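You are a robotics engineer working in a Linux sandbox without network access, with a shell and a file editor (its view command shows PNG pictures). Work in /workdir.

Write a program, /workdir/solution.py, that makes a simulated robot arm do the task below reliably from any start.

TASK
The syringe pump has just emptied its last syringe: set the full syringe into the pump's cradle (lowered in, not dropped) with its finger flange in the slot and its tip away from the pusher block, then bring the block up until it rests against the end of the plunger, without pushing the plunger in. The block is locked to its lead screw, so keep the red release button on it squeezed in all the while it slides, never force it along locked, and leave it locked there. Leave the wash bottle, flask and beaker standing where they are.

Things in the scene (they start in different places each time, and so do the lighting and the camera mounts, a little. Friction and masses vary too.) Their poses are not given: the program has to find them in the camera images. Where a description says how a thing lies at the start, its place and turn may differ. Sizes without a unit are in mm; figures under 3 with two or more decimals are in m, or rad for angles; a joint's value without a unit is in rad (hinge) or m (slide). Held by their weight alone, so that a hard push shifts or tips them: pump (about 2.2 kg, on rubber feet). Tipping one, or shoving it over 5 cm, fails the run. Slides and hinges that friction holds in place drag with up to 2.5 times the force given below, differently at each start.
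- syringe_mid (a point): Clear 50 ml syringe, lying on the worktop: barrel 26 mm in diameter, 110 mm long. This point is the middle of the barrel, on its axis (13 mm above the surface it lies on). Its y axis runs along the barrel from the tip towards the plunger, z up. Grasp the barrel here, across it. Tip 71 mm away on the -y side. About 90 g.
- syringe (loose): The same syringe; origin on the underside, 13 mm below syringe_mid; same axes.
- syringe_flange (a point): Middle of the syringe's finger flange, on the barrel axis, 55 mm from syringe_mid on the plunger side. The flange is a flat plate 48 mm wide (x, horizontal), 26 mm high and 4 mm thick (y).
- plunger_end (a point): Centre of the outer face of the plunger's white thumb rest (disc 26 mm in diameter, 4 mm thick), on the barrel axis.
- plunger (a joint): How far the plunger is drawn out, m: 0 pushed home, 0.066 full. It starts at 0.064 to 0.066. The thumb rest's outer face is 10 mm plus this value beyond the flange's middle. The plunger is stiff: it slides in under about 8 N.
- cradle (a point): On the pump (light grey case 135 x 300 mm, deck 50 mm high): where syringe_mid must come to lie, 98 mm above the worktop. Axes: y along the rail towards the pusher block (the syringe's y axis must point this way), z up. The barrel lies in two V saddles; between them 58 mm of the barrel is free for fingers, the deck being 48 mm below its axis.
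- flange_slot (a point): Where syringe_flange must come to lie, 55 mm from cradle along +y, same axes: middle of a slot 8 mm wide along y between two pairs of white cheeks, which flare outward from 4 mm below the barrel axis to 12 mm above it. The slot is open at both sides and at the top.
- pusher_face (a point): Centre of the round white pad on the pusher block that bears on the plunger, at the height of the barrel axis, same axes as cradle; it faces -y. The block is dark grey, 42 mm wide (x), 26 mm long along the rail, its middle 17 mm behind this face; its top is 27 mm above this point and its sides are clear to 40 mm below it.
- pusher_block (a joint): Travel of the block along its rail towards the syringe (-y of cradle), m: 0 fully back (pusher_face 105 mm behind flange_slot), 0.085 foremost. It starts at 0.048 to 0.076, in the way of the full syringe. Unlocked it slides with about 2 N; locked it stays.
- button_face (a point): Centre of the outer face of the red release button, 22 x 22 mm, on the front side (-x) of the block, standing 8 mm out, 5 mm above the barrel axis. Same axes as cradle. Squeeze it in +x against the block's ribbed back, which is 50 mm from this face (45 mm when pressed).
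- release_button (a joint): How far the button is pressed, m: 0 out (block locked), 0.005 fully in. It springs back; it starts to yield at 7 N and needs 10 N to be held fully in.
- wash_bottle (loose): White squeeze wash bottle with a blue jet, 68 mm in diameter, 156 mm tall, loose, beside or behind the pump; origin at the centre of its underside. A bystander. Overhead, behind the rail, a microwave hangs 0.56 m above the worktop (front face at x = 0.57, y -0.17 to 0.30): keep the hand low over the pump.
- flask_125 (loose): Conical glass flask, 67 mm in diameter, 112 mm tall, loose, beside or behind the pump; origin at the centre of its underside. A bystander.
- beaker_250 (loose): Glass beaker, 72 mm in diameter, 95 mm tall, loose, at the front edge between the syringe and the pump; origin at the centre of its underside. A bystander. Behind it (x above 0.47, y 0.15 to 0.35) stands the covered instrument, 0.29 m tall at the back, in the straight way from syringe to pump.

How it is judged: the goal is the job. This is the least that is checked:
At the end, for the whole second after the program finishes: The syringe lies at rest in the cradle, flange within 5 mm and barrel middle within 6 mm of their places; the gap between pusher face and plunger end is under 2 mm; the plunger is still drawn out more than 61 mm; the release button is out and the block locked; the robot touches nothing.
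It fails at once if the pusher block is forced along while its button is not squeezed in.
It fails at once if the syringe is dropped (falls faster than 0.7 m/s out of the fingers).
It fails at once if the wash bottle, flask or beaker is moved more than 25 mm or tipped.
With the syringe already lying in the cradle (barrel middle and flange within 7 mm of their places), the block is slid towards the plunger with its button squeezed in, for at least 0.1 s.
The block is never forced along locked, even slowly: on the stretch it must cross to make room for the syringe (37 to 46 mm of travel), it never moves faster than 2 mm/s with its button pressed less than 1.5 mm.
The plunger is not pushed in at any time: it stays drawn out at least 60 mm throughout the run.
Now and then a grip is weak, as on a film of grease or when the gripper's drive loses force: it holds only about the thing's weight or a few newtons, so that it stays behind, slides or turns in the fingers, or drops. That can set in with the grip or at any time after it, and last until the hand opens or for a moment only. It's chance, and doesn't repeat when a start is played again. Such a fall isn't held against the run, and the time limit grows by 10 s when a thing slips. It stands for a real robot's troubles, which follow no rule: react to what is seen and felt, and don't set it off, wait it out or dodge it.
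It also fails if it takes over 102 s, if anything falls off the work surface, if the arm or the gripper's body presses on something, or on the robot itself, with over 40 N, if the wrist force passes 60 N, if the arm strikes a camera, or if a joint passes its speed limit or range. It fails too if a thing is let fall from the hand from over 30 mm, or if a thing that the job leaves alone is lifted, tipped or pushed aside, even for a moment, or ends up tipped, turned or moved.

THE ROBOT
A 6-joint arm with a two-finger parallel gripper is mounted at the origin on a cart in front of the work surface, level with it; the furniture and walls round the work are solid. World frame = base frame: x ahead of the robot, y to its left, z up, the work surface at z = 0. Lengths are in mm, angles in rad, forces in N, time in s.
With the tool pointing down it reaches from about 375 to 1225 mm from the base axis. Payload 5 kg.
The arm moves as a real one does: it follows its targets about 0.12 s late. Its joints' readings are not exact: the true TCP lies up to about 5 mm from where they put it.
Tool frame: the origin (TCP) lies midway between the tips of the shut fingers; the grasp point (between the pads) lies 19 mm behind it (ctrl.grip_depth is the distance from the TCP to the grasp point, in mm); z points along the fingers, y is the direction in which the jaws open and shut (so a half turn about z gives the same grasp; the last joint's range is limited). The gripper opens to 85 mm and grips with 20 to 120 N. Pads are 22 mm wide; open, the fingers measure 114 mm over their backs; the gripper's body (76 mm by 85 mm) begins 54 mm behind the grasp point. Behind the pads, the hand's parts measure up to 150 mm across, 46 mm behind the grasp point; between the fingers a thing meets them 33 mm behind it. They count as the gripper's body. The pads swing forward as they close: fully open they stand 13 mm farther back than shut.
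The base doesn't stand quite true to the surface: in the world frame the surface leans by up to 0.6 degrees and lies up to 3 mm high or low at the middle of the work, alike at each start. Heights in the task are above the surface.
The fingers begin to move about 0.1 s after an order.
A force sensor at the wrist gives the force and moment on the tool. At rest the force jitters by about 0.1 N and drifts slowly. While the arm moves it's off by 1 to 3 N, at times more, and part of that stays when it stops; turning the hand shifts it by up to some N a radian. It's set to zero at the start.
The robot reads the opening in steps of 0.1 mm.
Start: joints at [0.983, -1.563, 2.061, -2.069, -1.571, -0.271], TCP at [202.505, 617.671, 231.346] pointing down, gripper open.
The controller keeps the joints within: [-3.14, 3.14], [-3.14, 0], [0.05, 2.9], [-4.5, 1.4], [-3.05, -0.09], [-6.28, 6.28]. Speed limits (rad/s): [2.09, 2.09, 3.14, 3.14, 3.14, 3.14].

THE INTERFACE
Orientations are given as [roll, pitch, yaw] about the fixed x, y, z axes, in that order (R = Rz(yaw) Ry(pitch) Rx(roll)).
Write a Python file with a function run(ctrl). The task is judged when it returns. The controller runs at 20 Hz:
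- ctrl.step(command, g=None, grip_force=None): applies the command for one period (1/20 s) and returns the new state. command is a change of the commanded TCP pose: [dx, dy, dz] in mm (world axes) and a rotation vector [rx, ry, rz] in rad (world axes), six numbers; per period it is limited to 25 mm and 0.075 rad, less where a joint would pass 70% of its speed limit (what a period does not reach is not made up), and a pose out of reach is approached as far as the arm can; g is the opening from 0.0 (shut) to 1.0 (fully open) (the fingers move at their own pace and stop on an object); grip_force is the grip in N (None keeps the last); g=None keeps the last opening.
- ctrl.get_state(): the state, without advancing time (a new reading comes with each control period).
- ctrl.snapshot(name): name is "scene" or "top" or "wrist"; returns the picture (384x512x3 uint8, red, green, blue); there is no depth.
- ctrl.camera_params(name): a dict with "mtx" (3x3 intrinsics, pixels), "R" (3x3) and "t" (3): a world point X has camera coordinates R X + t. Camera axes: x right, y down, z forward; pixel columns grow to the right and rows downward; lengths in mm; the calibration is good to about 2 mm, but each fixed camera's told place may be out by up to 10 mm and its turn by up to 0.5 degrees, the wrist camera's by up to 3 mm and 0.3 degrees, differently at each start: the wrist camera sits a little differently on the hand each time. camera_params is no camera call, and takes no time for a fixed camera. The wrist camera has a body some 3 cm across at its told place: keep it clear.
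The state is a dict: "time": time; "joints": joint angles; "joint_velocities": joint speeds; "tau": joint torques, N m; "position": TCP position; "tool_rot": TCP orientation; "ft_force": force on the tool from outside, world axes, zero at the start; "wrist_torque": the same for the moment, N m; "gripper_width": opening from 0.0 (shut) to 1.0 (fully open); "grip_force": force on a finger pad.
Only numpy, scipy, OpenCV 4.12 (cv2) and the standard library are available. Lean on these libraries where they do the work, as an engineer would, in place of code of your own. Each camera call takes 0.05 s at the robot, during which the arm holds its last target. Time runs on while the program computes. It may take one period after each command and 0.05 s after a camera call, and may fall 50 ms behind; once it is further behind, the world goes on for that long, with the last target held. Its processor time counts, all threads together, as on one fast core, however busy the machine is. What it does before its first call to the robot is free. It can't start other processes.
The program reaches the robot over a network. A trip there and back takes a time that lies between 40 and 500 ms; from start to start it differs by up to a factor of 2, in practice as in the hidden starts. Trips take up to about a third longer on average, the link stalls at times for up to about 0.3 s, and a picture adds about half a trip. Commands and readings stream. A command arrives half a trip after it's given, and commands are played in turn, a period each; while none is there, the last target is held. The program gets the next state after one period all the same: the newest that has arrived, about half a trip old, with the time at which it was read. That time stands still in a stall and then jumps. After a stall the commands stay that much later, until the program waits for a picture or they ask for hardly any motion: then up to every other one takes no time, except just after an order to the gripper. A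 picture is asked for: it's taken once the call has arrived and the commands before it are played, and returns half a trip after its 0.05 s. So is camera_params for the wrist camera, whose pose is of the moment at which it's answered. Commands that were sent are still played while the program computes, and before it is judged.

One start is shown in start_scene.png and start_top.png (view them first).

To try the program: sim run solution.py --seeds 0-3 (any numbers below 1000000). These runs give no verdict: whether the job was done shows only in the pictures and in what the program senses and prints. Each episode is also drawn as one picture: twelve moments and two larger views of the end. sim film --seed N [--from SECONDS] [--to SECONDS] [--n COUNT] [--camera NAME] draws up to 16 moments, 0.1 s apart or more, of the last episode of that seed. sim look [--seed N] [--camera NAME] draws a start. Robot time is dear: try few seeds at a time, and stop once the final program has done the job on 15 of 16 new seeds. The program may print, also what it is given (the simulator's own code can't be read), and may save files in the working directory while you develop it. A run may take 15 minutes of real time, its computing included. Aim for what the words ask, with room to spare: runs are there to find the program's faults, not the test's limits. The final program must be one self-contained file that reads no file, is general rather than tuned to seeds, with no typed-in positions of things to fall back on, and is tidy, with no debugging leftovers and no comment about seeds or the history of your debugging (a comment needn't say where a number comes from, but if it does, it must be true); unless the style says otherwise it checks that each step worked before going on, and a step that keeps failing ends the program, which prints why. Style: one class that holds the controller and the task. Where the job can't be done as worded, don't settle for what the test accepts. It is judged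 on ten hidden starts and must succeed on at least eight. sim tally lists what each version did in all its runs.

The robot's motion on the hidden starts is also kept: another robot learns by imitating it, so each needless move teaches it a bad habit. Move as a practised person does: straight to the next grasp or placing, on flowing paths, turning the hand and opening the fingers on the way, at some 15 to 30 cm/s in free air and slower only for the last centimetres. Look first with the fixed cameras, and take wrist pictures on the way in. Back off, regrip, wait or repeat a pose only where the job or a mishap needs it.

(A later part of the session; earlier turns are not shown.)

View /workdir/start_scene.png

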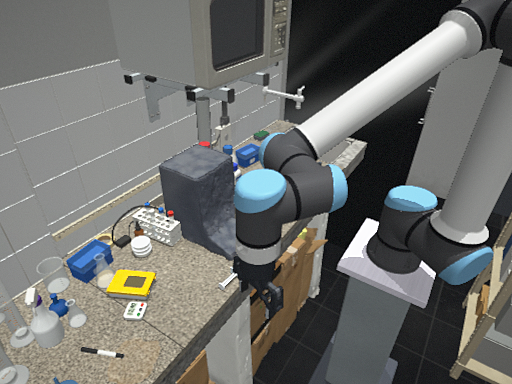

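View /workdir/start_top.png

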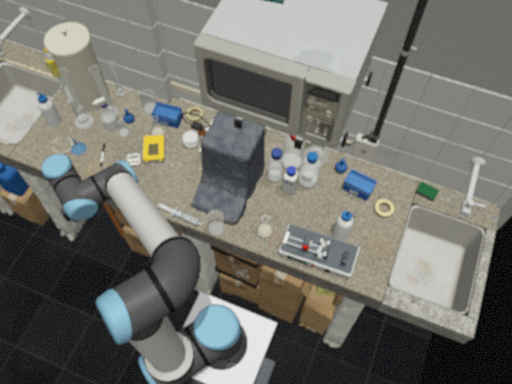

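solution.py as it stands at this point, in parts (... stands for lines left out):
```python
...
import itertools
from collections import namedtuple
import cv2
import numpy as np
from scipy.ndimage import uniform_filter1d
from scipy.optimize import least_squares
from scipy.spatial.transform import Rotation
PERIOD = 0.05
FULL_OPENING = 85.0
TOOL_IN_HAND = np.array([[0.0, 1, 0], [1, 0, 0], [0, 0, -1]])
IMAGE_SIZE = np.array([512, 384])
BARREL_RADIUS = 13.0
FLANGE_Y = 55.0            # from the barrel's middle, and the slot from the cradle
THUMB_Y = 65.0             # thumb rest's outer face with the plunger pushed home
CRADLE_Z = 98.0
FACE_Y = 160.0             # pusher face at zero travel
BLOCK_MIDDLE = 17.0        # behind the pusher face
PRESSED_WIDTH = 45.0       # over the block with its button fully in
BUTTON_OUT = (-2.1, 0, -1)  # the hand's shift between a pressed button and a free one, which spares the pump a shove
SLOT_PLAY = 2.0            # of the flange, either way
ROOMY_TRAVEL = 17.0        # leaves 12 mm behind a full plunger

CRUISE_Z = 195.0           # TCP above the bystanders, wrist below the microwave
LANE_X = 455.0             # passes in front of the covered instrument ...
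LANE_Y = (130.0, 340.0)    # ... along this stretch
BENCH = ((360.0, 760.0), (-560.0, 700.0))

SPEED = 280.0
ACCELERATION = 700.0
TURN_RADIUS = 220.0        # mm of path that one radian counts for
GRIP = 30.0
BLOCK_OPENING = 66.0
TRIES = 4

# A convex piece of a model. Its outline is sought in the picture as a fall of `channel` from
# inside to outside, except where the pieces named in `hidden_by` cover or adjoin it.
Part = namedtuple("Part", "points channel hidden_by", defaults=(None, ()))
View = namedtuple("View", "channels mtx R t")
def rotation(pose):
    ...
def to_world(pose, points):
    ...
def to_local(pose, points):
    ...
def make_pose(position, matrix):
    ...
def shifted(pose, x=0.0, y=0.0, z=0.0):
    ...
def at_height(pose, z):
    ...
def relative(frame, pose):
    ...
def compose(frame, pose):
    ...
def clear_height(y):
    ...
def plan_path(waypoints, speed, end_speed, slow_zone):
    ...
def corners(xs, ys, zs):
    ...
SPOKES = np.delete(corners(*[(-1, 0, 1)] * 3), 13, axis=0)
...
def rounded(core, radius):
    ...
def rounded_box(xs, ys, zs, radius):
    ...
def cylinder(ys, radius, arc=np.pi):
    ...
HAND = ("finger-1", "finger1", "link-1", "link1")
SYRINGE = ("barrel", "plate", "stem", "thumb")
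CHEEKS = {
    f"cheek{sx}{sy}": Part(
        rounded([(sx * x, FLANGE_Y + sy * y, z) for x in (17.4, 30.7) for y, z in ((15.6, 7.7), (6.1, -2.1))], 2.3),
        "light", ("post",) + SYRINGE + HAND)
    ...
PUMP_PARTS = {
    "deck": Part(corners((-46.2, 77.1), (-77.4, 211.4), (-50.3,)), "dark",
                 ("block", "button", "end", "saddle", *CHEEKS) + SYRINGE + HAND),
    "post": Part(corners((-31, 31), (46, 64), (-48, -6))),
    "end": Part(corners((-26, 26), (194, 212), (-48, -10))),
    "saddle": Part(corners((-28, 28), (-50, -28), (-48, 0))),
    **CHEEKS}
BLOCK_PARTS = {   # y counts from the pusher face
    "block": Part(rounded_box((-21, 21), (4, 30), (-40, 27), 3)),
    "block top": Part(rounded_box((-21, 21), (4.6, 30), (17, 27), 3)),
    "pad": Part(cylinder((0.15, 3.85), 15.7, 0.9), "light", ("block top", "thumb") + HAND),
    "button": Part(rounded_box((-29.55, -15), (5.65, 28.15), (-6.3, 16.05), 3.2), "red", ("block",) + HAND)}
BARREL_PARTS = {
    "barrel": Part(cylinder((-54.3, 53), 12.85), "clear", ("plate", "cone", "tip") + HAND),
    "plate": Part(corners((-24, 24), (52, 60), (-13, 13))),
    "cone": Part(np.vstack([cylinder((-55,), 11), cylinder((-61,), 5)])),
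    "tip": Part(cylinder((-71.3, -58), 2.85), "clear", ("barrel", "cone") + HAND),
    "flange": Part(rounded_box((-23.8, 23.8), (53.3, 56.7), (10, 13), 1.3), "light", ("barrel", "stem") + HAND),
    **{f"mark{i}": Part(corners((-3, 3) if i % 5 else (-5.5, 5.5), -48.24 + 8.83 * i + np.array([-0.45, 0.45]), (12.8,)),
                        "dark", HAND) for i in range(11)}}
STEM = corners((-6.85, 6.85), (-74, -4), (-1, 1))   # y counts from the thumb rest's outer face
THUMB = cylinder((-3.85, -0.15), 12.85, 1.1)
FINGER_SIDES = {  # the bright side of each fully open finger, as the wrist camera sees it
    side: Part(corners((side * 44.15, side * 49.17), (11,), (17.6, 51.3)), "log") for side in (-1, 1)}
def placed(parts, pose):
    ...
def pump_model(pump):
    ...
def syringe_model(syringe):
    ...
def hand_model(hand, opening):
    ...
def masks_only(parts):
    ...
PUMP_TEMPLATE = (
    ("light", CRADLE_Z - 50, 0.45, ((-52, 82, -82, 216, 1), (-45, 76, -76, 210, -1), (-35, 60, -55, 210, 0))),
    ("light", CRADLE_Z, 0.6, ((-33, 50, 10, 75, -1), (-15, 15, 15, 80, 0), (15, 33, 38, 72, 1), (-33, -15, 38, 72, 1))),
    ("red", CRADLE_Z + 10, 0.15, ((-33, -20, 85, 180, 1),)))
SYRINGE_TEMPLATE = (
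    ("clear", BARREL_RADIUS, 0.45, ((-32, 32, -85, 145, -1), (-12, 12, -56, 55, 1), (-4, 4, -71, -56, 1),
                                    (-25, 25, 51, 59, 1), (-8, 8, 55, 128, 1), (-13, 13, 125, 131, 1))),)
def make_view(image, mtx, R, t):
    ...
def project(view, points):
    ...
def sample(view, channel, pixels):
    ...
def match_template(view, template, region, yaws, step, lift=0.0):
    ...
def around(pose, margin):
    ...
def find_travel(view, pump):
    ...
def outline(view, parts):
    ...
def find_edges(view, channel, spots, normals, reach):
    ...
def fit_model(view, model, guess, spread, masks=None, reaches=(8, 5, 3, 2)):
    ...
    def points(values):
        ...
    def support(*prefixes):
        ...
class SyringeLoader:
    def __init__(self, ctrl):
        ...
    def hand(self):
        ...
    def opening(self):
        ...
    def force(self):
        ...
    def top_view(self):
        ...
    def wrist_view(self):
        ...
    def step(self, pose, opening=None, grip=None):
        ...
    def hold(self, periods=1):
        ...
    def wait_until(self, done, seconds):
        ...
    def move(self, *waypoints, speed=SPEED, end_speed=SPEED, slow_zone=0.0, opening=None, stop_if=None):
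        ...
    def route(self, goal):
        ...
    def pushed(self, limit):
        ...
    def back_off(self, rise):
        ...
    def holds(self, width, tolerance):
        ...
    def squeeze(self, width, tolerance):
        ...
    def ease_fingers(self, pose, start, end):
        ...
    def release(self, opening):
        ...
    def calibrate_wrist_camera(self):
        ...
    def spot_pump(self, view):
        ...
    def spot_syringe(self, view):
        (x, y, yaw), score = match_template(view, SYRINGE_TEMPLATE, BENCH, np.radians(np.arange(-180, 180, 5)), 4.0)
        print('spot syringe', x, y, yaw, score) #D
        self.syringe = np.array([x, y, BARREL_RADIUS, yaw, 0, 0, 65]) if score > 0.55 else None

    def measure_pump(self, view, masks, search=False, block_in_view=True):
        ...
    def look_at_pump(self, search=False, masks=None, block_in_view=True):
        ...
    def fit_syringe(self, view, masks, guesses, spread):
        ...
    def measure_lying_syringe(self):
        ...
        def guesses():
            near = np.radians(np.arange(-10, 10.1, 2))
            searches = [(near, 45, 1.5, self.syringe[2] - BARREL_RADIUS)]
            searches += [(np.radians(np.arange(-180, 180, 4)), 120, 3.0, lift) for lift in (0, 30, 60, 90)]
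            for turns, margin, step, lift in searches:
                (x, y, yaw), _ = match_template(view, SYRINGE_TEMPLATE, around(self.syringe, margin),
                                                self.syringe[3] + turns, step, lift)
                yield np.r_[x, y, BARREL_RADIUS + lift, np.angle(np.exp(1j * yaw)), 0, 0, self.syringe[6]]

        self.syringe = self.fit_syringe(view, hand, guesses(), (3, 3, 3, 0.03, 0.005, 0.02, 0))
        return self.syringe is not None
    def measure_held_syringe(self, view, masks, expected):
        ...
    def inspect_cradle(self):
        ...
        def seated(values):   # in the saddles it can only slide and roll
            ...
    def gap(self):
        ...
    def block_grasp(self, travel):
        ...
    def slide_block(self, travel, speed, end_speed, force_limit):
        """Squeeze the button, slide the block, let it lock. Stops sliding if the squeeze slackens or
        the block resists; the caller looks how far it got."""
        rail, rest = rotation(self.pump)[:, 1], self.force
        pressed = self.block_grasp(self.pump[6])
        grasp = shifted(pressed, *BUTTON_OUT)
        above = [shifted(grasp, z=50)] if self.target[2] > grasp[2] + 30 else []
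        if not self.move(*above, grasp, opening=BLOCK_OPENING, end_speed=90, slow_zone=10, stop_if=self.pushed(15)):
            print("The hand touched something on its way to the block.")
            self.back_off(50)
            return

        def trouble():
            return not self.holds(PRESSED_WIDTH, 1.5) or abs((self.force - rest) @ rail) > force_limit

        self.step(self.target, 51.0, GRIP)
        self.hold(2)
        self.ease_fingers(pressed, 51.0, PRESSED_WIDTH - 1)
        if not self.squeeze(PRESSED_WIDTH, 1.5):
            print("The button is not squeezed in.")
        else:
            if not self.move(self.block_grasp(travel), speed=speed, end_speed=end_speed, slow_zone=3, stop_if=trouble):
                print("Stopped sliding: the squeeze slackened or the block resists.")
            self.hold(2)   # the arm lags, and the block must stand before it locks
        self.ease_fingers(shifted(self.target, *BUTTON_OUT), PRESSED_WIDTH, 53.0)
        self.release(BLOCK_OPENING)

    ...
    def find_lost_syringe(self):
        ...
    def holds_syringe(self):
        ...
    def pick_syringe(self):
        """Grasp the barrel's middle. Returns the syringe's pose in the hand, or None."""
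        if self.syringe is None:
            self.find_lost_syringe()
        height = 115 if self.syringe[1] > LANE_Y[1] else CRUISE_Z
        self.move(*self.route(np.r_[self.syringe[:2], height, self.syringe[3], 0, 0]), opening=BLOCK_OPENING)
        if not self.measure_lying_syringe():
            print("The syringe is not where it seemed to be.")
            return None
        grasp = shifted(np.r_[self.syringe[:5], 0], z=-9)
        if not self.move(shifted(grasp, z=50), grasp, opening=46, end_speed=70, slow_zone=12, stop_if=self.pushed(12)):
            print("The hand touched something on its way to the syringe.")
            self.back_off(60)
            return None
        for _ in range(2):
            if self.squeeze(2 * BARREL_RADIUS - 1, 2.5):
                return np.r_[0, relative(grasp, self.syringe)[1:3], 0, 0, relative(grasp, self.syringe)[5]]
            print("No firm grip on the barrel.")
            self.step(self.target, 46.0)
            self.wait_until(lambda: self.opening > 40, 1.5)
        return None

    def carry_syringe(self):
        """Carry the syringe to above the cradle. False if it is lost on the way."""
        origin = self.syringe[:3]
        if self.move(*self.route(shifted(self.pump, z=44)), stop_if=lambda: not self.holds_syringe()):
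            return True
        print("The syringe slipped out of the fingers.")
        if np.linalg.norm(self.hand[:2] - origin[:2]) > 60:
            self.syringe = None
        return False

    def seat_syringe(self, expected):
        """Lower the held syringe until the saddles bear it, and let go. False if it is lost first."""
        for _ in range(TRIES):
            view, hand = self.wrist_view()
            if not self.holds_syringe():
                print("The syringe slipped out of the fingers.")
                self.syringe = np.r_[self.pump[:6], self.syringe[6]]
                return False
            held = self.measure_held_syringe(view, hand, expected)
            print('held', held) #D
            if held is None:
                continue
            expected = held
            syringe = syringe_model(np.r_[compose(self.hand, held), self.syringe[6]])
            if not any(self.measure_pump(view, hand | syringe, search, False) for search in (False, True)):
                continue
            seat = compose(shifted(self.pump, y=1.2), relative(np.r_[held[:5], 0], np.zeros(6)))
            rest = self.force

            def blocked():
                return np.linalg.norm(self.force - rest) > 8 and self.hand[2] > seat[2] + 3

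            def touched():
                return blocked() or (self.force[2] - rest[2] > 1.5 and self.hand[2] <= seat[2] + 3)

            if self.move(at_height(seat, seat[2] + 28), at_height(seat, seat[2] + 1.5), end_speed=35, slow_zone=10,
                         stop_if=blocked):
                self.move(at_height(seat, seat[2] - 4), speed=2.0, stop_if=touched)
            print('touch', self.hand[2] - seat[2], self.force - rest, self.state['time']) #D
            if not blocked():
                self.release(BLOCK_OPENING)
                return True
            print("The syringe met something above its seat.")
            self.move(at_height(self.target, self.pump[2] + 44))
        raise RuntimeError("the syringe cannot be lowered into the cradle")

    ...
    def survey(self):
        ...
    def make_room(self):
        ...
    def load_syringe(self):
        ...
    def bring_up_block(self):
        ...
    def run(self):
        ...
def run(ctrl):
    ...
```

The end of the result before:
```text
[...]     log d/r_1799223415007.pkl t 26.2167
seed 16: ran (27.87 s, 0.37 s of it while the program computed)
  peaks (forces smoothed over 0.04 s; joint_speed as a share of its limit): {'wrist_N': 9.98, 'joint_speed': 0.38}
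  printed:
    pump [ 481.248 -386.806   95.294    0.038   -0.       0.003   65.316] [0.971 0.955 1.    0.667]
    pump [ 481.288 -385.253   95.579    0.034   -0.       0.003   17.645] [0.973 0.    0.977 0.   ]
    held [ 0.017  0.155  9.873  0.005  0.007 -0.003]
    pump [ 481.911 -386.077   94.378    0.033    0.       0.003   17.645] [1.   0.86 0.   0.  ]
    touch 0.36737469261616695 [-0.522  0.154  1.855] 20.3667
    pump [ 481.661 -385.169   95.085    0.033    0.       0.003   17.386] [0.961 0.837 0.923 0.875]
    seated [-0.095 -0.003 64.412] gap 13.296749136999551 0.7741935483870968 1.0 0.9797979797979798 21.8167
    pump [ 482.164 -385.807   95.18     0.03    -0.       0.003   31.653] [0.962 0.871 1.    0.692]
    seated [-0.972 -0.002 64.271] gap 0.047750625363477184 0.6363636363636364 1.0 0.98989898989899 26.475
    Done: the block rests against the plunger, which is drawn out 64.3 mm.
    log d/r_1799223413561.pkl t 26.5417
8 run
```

```bash
cd /workdir; cat > t_log.py <<'E'
import pickle,glob,sys
from solution import *
np.set_printoptions(precision=3,suppress=True,linewidth=170,legacy='1.25')
M=[]
for f in sorted(glob.glob('d/r_*')):
    o=pickle.load(open(f,'rb'))
    if len(o['pics'])!=8: continue
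    st=[s for c,g,s in o['steps']]; i4,i5,i6=[o['pics'][k][3] for k in (4,5,6)]
    car=[s for s in st[i4:i5] if s['position'][2]>20 and s['gripper_width']<.35]
    low=[s for s in st[i5:i6] if s['gripper_width']<.35][:6]; free=st[i6:i6+3]
    d=np.mean([np.r_[s['ft_force'],s['wrist_torque']] for s in low[:3]],0)-np.mean([np.r_[s['ft_force'],s['wrist_torque']] for s in free],0); M.append(d)
    # latency
    k=o['pics'][1][3]; lat=next(j for j in range(k,k+40) if np.linalg.norm(st[j]['position']-st[k]['position'])>.3)-k
    # clutter score
    im=o['pics'][0][1].copy(); p=o['params']['top']; v=make_view(im,p['mtx'],p['R'],p['t']); Y=np.radians(np.arange(-180,180,5))
    (x,y,yaw),s1=match_template(v,SYRINGE_TEMPLATE,BENCH,Y,4.)
    m=np.zeros(im.shape[:2],np.uint8); cv2.fillConvexPoly(m,cv2.convexHull(project(v,to_world(np.r_[x,y,13,yaw,0,0],corners((-34,34),(-85,145),(0,)))).astype(np.int32)),1)
    v=make_view(cv2.inpaint(im,m,3,cv2.INPAINT_TELEA),p['mtx'],p['R'],p['t']); q,s2=match_template(v,SYRINGE_TEMPLATE,BENCH,Y,4.)
    print(f[-8:-4],'gf min %.1f w %.1f %.1f'%(min(s['grip_force'] for s in car),car[0]['gripper_width']*85,car[-1]['gripper_width']*85),'lat',lat,'score %.2f clutter %.2f'%(s1,s2),q)
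print(np.mean(M,0),np.std(M,0)/len(M)**.5)
E
python3 t_log.py
```

```text
6410 gf min 29.5 w 24.7 24.7 lat 4 score 0.77 clutter 0.48 [520.    700.     -0.436]
6434 gf min 29.5 w 24.7 24.7 lat 4 score 0.76 clutter 0.48 [544.    684.     -0.436]
8013 gf min 29.5 w 24.7 24.7 lat 5 score 0.76 clutter 0.47 [520.    672.     -0.436]
8849 gf min 29.5 w 24.7 24.7 lat 5 score 0.76 clutter 0.52 [ 444.    -284.       3.054]
0011 gf min 32.6 w 24.6 24.6 lat 5 score 0.77 clutter 0.47 [536.    676.     -0.436]
0689 gf min 29.5 w 24.7 24.7 lat 4 score 0.73 clutter 0.47 [ 428. -280.    0.]
3291 gf min 29.5 w 24.7 24.7 lat 5 score 0.73 clutter 0.47 [528.    688.     -0.436]
6123 gf min 29.5 w 24.7 24.7 lat 4 score 0.74 clutter 0.55 [ 476. -216.    0.]
7437 gf min 29.5 w 24.7 24.7 lat 5 score 0.79 clutter 0.46 [540.    676.     -0.436]
4946 gf min 29.5 w 24.7 24.7 lat 4 score 0.77 clutter 0.48 [540.    692.     -0.436]
5023 gf min 29.4 w 24.7 24.7 lat 4 score 0.75 clutter 0.45 [520.    692.     -0.436]
6314 gf min 29.5 w 24.7 24.7 lat 4 score 0.78 clutter 0.51 [ 452.    -132.      -3.054]
7098 gf min 29.5 w 24.7 24.7 lat 5 score 0.78 clutter 0.49 [532.    692.     -0.436]
9909 gf min 29.5 w 24.7 24.7 lat 4 score 0.72 clutter 0.48 [528.    700.     -0.524]
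1218 gf min 29.5 w 24.7 24.7 lat 5 score 0.77 clutter 0.49 [544.    696.     -0.436]
3561 gf min 29.5 w 24.7 24.7 lat 4 score 0.77 clutter 0.55 [ 440.    -240.      -3.142]
5007 gf min 29.5 w 24.7 24.7 lat 4 score 0.77 clutter 0.48 [ 464.    -128.       3.054]
[-0.014  0.083 -0.833 -0.021 -0.001 -0.001] [0.028 0.032 0.047 0.002 0.001 0.001]
```

```bash
cd /workdir; python3 - <<'E'
s=open('solution.py').read()
def R(a,b):
    global s
    assert a in s,a
    s=s.replace(a,b)
R("if score > 0.55 else None","if score > 0.58 else None")
R("(-560.0, 700.0))","(-560.0, 650.0))")
R("self.route(shifted(self.pump, z=44))","self.route(shifted(self.pump, z=HOVER))")
R("self.pump[2] + 44","self.pump[2] + HOVER")
R("LANE_X =","HOVER = 60.0               # TCP above the cradle for the look before lowering\nLANE_X =")
R('''        height = 115 if self.syringe[1] > LANE_Y[1] else CRUISE_Z
        self.move(*self.route(np.r_[self.syringe[:2], height, self.syringe[3], 0, 0]), opening=BLOCK_OPENING)
        if not self.measure_lying_syringe():
            print("The syringe is not where it seemed to be.")
            return None
''','''        for _ in range(2):
            height = 115 if self.syringe[1] > LANE_Y[1] else CRUISE_Z
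            self.move(*self.route(np.r_[self.syringe[:2], height, self.syringe[3], 0, 0]), opening=WIDE_OPENING)
            if not self.measure_lying_syringe():
                print("The syringe is not where it seemed to be.")
                return None
            off = relative(self.target, self.syringe)
            if np.hypot(*off[:2]) < 45 and abs(off[3]) < 0.3:
                break
''')
R('''        origin = self.syringe[:3]
''','')
R('''        if np.linalg.norm(self.hand[:2] - origin[:2]) > 60:
            self.syringe = None
        return False
''','''        self.syringe = np.r_[self.hand[:2], BARREL_RADIUS, self.hand[3], 0, 0, self.syringe[6]]
        self.move(at_height(self.target, self.target[2] + 10))
        return False
''')
R('''            for turns, margin, step, lift in searches:
''','''            for turns, margin, step, lift in searches:
''')
R('''0, 0, self.syringe[6]]

        self.syringe = self.fit''','''0, 0, self.syringe[6]]
            yield self.syringe

        self.syringe = self.fit''')
s=s.replace("BLOCK_OPENING","WIDE_OPENING")
open('solution.py','w').write(s)
E
cat > inj.py <<'E'

# ---- fault injection (development only)
_step=_Log.step
def _inj(s,cmd,g=None,grip_force=None):
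    st=s.c.get_state(); w=st['gripper_width']*85; p=st['position']; s.left=getattr(s,'left',None)
    if s.left is None:
        hit={'stay':23<w<27 and st['grip_force']>20 and cmd[2]>0.1,
             'drop':23<w<27 and p[1]<DROP_Y, 'slack':43<w<45 and np.linalg.norm(cmd[:3])>2.2 and abs(cmd[2])<.1,
             'slack2':43<w<45 and 1.2<np.linalg.norm(cmd[:3]) and cmd[1]<0 and abs(cmd[2])<.1}.get(FAULT)
        if hit: s.left={'stay':8,'drop':3}.get(FAULT,12); g=(w+(4 if w<30 else 7))/85; print('INJECT',FAULT,st['time']); s.own=True
    elif s.left>0:
        s.left-=1
        if g is not None: s.left=0
        elif s.left==0: g=0.0
    return _step(s,cmd,g,grip_force)
_Log.step=_inj
if FAULT=='turn':
    _mv=SyringeLoader.move
    def mv(self,*w,**k):
        if k.get('opening')==46: g=shifted(w[1],z=4)+[0,0,0,0,np.radians(TURN),0]; w=(at_height(g,60),g)
        return _mv(self,*w,**k)
    SyringeLoader.move=mv
E
cat > goi.sh <<'E'
(cat solution.py tail.py; echo "FAULT='$1';DROP_Y=TURN=${3:-0}"; cat inj.py) > dev_$1.py; sim run dev_$1.py --seeds $2 | grep -v -e 'spot pump' -e 'cal \['
E
sh goi.sh stay 17 | grep -v ' fit'; sh goi.sh turn 18 25; sh goi.sh slack 19 | grep -v ' fit'; sh goi.sh drop 20 90
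```

```text
seed 17: ran (31.19 s, 0.42 s of it while the program computed)
  peaks (forces smoothed over 0.04 s; joint_speed as a share of its limit): {'wrist_N': 12.27, 'joint_speed': 0.35}
  printed:
    spot syringe 444.0 484.0 -1.0471975511965976 0.7403178215026855
    pump [ 526.528 -354.678   95.229    0.042    0.002    0.001   53.821] [0.947 0.953 1.    0.   ]
    pump [ 526.002 -353.633   95.393    0.042    0.002    0.001   17.208] [0.953 0.    0.952 0.   ]
    INJECT stay 13.6667
    The syringe slipped out of the fingers.
    held [ 0.155 -0.263  9.499  0.003  0.005 -0.005]
    pump [ 527.157 -354.19    94.689    0.042    0.002    0.002   17.208] [1.    0.975 0.    0.   ]
    touch 0.34670548257335554 [-1.13  -0.092  1.881] 23.5583
    pump [ 526.727 -353.455   95.147    0.042    0.002    0.002   16.872] [0.957 0.906 0.913 0.875]
    seated [ 0.222 -0.002 65.089] gap 12.818296769928537 0.7096774193548387 1.0 0.926605504587156 25.0333
    pump [ 526.785 -354.163   95.259    0.042    0.002    0.002   30.837] [0.937 0.884 1.    0.778]
    seated [-1.026 -0.006 65.118] gap 0.07174012511046612 0.5833333333333334 1.0 0.9519230769230769 29.8
    Done: the block rests against the plunger, which is drawn out 65.1 mm.
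    log d/r_1799223574677.pkl t 29.85
seed 17 drawn, picture: /workdir/pics/film_24_17.png
1 run
seed 18: ran (29.77 s, 0.47 s of it while the program computed)
  peaks (forces smoothed over 0.04 s; joint_speed as a share of its limit): {'wrist_N': 11.31, 'joint_speed': 0.52}
  printed:
    spot syringe 496.0 464.0 -0.7853981633974483 0.7609047293663025
    pump [ 482.172 -330.306   95.467   -0.046   -0.       0.003   74.872] [0.994 0.939 1.    0.   ]
    pump [ 481.81  -329.347   95.738   -0.045    0.       0.003   17.457] [0.973 0.    0.955 0.   ]
     fit [491.563 448.394  13.157  -0.81    0.009   0.001  65.   ] [1.    1.    1.    1.    0.733]
     fit [ 481.651 -335.112  163.571   -0.051   -0.352    0.007   65.   ] [0.988 0.042 0.83  0.864 0.   ]
     fit [ 481.654 -335.106  163.584   -0.051   -0.352    0.007   65.   ] [0.989 0.042 0.836 0.864 0.   ]
     fit [ 481.214 -328.633  164.517   -0.077    0.18     0.049   65.   ] [0.247 0.    0.237 0.505 0.   ]
     fit [ 481.94  -331.325  163.13    -0.051   -0.357    0.034   65.   ] [0.989 0.155 0.013 0.951 0.   ]
     fit [ 482.511 -330.37   159.769   -0.028    0.38     0.092   65.   ] [0.278 0.042 0.164 0.106 0.   ]
     fit [ 482.075 -326.882  160.478   -0.051   -0.353    0.004   65.   ] [0.99  1.    1.    0.946 0.   ]
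    held [-0.005  2.439  4.813 -0.007 -0.354  0.   ]
    pump [ 482.616 -329.802   95.072   -0.046    0.001    0.004   17.457] [1.    0.915 0.    0.   ]
    touch -0.36640657874853844 [-1.242 -0.089  1.663] 21.775
    pump [ 482.35  -329.61    95.489   -0.046   -0.001    0.004   17.184] [0.966 0.855 0.926 0.833]
     fit [ 482.356 -328.782   96.019   -0.047    0.011    0.005   65.   ] [0.972 1.    1.    1.    0.806]
    seated [ 0.202 -0.007 65.542] gap 12.071351210347956 0.8064516129032258 1.0 1.0 23.5333
    pump [ 482.252 -329.923   95.441   -0.045    0.       0.005   30.324] [0.965 0.859 1.    0.647]
     fit [ 482.039 -330.902   94.945   -0.046    0.003    0.003   65.542] [1.  1.  1.  1.  0.5]
    seated [-0.768 -0.008 65.283] gap 0.1607269703245322 0.5 1.0 0.9595959595959596 28.35
    Done: the block rests against the plunger, which is drawn out 65.3 mm.
    log d/r_1799223614172.pkl t 28.3917
seed 18 drawn, picture: /workdir/pics/film_25_18.png
1 run
seed 19: ran (28.72 s, 0.37 s of it while the program computed)
  peaks (forces smoothed over 0.04 s; joint_speed as a share of its limit): {'wrist_N': 10.67, 'joint_speed': 0.36}
  printed:
    spot syringe 528.0 460.0 0.3490658503988659 0.7766541242599487
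    pump [ 438.712 -279.149   95.145   -0.054    0.007    0.003   56.468] [0.992 0.935 0.957 0.   ]
    INJECT slack 6.25
    Stopped sliding: the squeeze slackened or the block resists.
    pump [ 439.474 -277.827   95.204   -0.061    0.007    0.003   51.823] [0.982 0.    0.953 0.   ]
    pump [ 439.408 -277.476   95.171   -0.062    0.007    0.004   17.458] [0.968 0.    0.976 0.   ]
    held [ 0.018 -1.161  8.48   0.004 -0.01   0.001]
    pump [ 440.453 -277.963   95.306   -0.062    0.007    0.005   17.458] [1.    0.937 0.    0.   ]
    touch 0.4471280653662717 [-0.343  0.342  2.173] 21.2917
    pump [ 440.085 -277.164   95.612   -0.062    0.006    0.005   17.11 ] [0.944 0.867 0.923 0.833]
    seated [ 0.234 -0.008 65.803] gap 11.853311565873042 0.7741935483870968 0.7714285714285715 0.9629629629629629 22.7333
    pump [ 439.991 -277.988   95.687   -0.062    0.005    0.005   29.875] [0.953 0.857 1.    0.333]
    seated [-0.821 -0.006 65.848] gap 0.09766267291041686 0.5 0.7837837837837838 1.0 27.3333
    Done: the block rests against the plunger, which is drawn out 65.8 mm.
    log d/r_1799223651296.pkl t 27.3833
seed 19 drawn, picture: /workdir/pics/film_26_19.png
1 run
seed 20: ran (32.18 s, 0.41 s of it while the program computed)
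  peaks (forces smoothed over 0.04 s; joint_speed as a share of its limit): {'wrist_N': 9.88, 'joint_speed': 0.33}
  printed:
    spot syringe 444.0 396.0 -0.4363323129985824 0.7626205086708069
    pump [ 549.128 -326.852   95.927    0.094   -0.       0.003   59.248] [0.944 0.939 0.957 0.667]
    pump [ 548.849 -325.37    96.077    0.094   -0.       0.004   17.43 ] [0.974 0.    0.955 0.   ]
     fit [448.645 398.834  11.96   -0.449  -0.01    0.003  65.   ] [1. 1. 1. 1. 0.]
    INJECT drop 15.6417
    The syringe slipped out of the fingers.
     fit [487.65  -37.213  10.106  -0.162  -0.006  -0.001  65.   ] [1.    1.    1.    0.957 0.696]
     fit [ 548.763 -323.988  166.089    0.092    0.008    0.01    65.   ] [0.76  0.688 0.982 0.763 0.   ]
    held [-0.16   1.256 10.095 -0.001  0.008  0.005]
    pump [ 549.229 -326.183   95.205    0.095   -0.001    0.004   17.43 ] [1.    0.911 0.    0.   ]
    touch -0.2392307137196923 [-0.561  0.544  3.203] 24.45
    pump [ 548.928 -325.446   95.74     0.094   -0.001    0.005   17.168] [0.946 0.857 0.92  0.583]
     fit [ 548.935 -325.645   95.04     0.094    0.002   -0.001   65.   ] [0.991 0.75  0.954 0.885 0.484]
    seated [ 0.171 -0.002 64.556] gap 13.105010840043775 0.4838709677419355 0.5428571428571428 0.9444444444444444 25.9333
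    pump [ 548.996 -326.678   95.933    0.094   -0.       0.005   31.187] [0.934 0.859 1.    0.167]
     fit [ 549.061 -327.618   95.375    0.095    0.004    0.001   64.556] [0.991 0.778 1.    0.884 0.273]
    seated [-0.678 -0.003 64.063] gap 0.4278150482745673 0.3076923076923077 0.7058823529411765 1.0 30.775
    Done: the block rests against the plunger, which is drawn out 64.1 mm.
    log d/r_1799223692111.pkl t 30.8333
seed 20 drawn, picture: /workdir/pics/film_27_20.png
1 run
```

View /workdir/pics/film_27_20.png

```bash
cd /workdir; sim film --seed 14 --from 3 --to 9 --n 8 --camera scene; sim film --seed 18 --from 15 --to 22.5 --n 8 --camera scene
```

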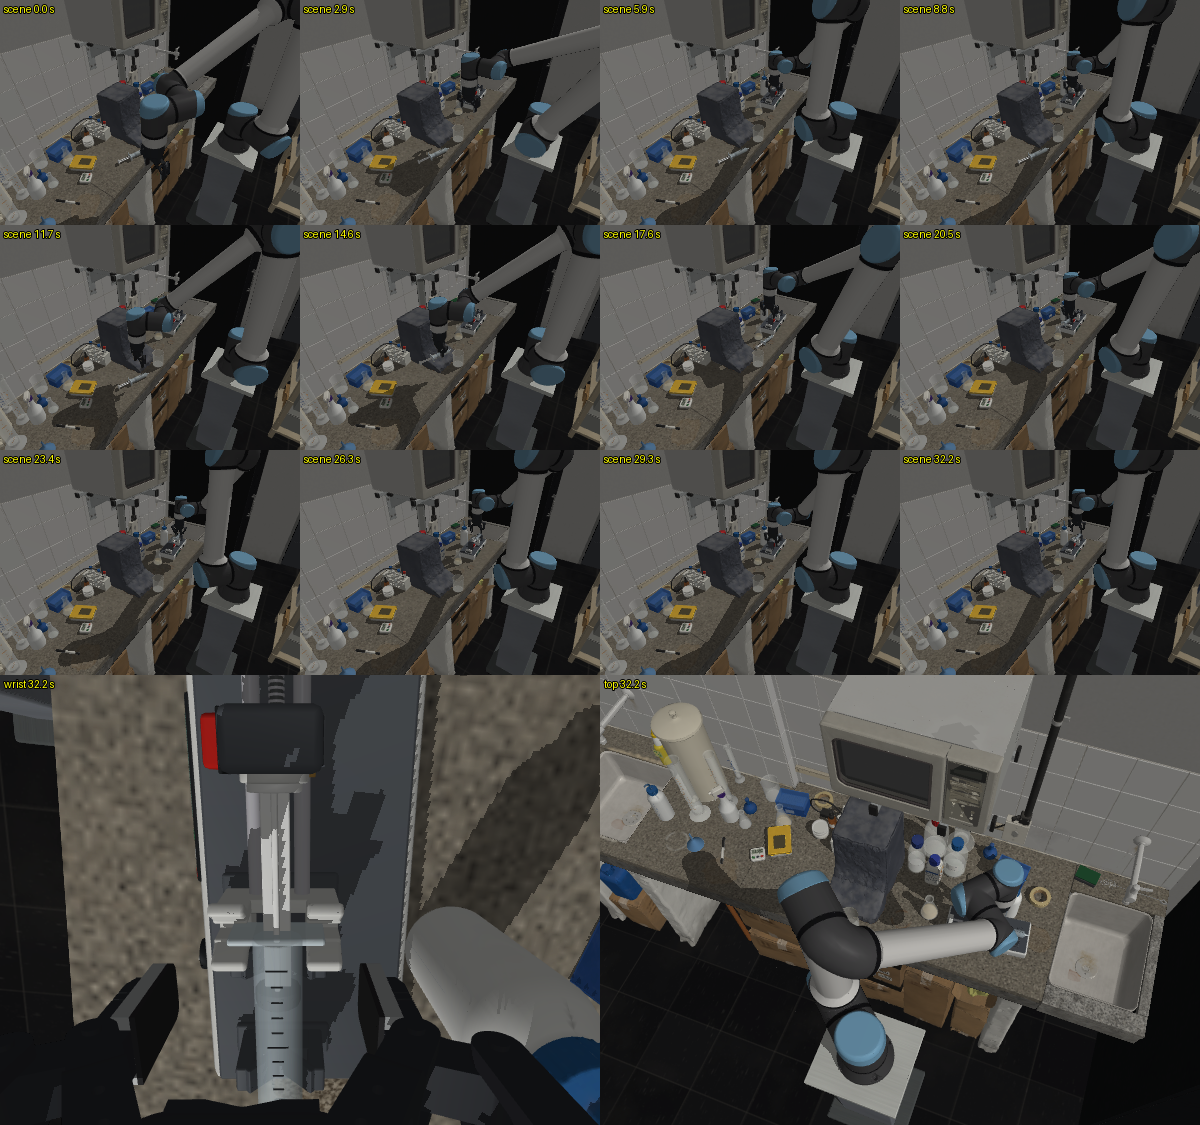

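```text
picture: /workdir/pics/part_0_14.png
picture: /workdir/pics/part_1_18.png
```

View /workdir/pics/part_0_14.png

```bash
cd /workdir; cat > v6.py <<'E'
import pickle,glob
from solution import *
np.set_printoptions(precision=0,suppress=True,legacy='1.25')
# triangulate fixed things from top + scene of the first probe
o=pickle.load(open(sorted(glob.glob('d/p1*'))[-1],'rb')); T,Sc=o[0],o[-1]
im=cv2.resize(Sc[0][0:260,100:400,::-1],None,fx=4,fy=4,interpolation=2); v=make_view(Sc[0],Sc[1]['mtx'],Sc[1]['R'],Sc[1]['t'])
def P(x): return tuple(((project(v,np.array(x,float))+.5-[100,0])*4).astype(int).tolist())
for z in (560,530): cv2.line(im,P((570,-170,z)),P((570,300,z)),(0,255,0))
h=Sc[2]['position']
for dz in (289,330,350,370): cv2.circle(im,P(h+[0,0,dz]),3,(0,0,255),-1)
cv2.imwrite('a.png',im)
ims=[]
for f in sorted(glob.glob('d/r_*')):
    r=pickle.load(open(f,'rb')); p=r['params']['top']; vv=make_view(r['pics'][0][1],p['mtx'],p['R'],p['t']); pump=[F for F in r['fits'] if F['name']=='pump_model'][0]['guess'].copy()
    S=SyringeLoader.__new__(SyringeLoader); import io,contextlib
    with contextlib.redirect_stdout(io.StringIO()): S.spot_pump(vv)
    X,Y=np.meshgrid(np.arange(220,-80,-1.5),np.arange(380,-150,-1.5),indexing='ij'); uv=project(vv,to_world(S.pump,np.dstack([X,Y,0*X+52]))).astype(np.float32)
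    I=cv2.remap(r['pics'][0][1][...,::-1].copy(),uv,None,2); I[int(220/1.5)]=(0,255,0); I[int((220-75)/1.5),::3]=(0,255,255); I[::3,int(380/1.5)]=(0,255,0); I[::3,int((380-160)/1.5)]=(0,255,0); ims.append(I)
ims=ims[-20:]; cv2.imwrite('b.png',np.vstack([np.hstack(ims[i:i+5]) for i in range(0,20,5)]))
E
python3 v6.py
```

View /workdir/a.png

View /workdir/b.png

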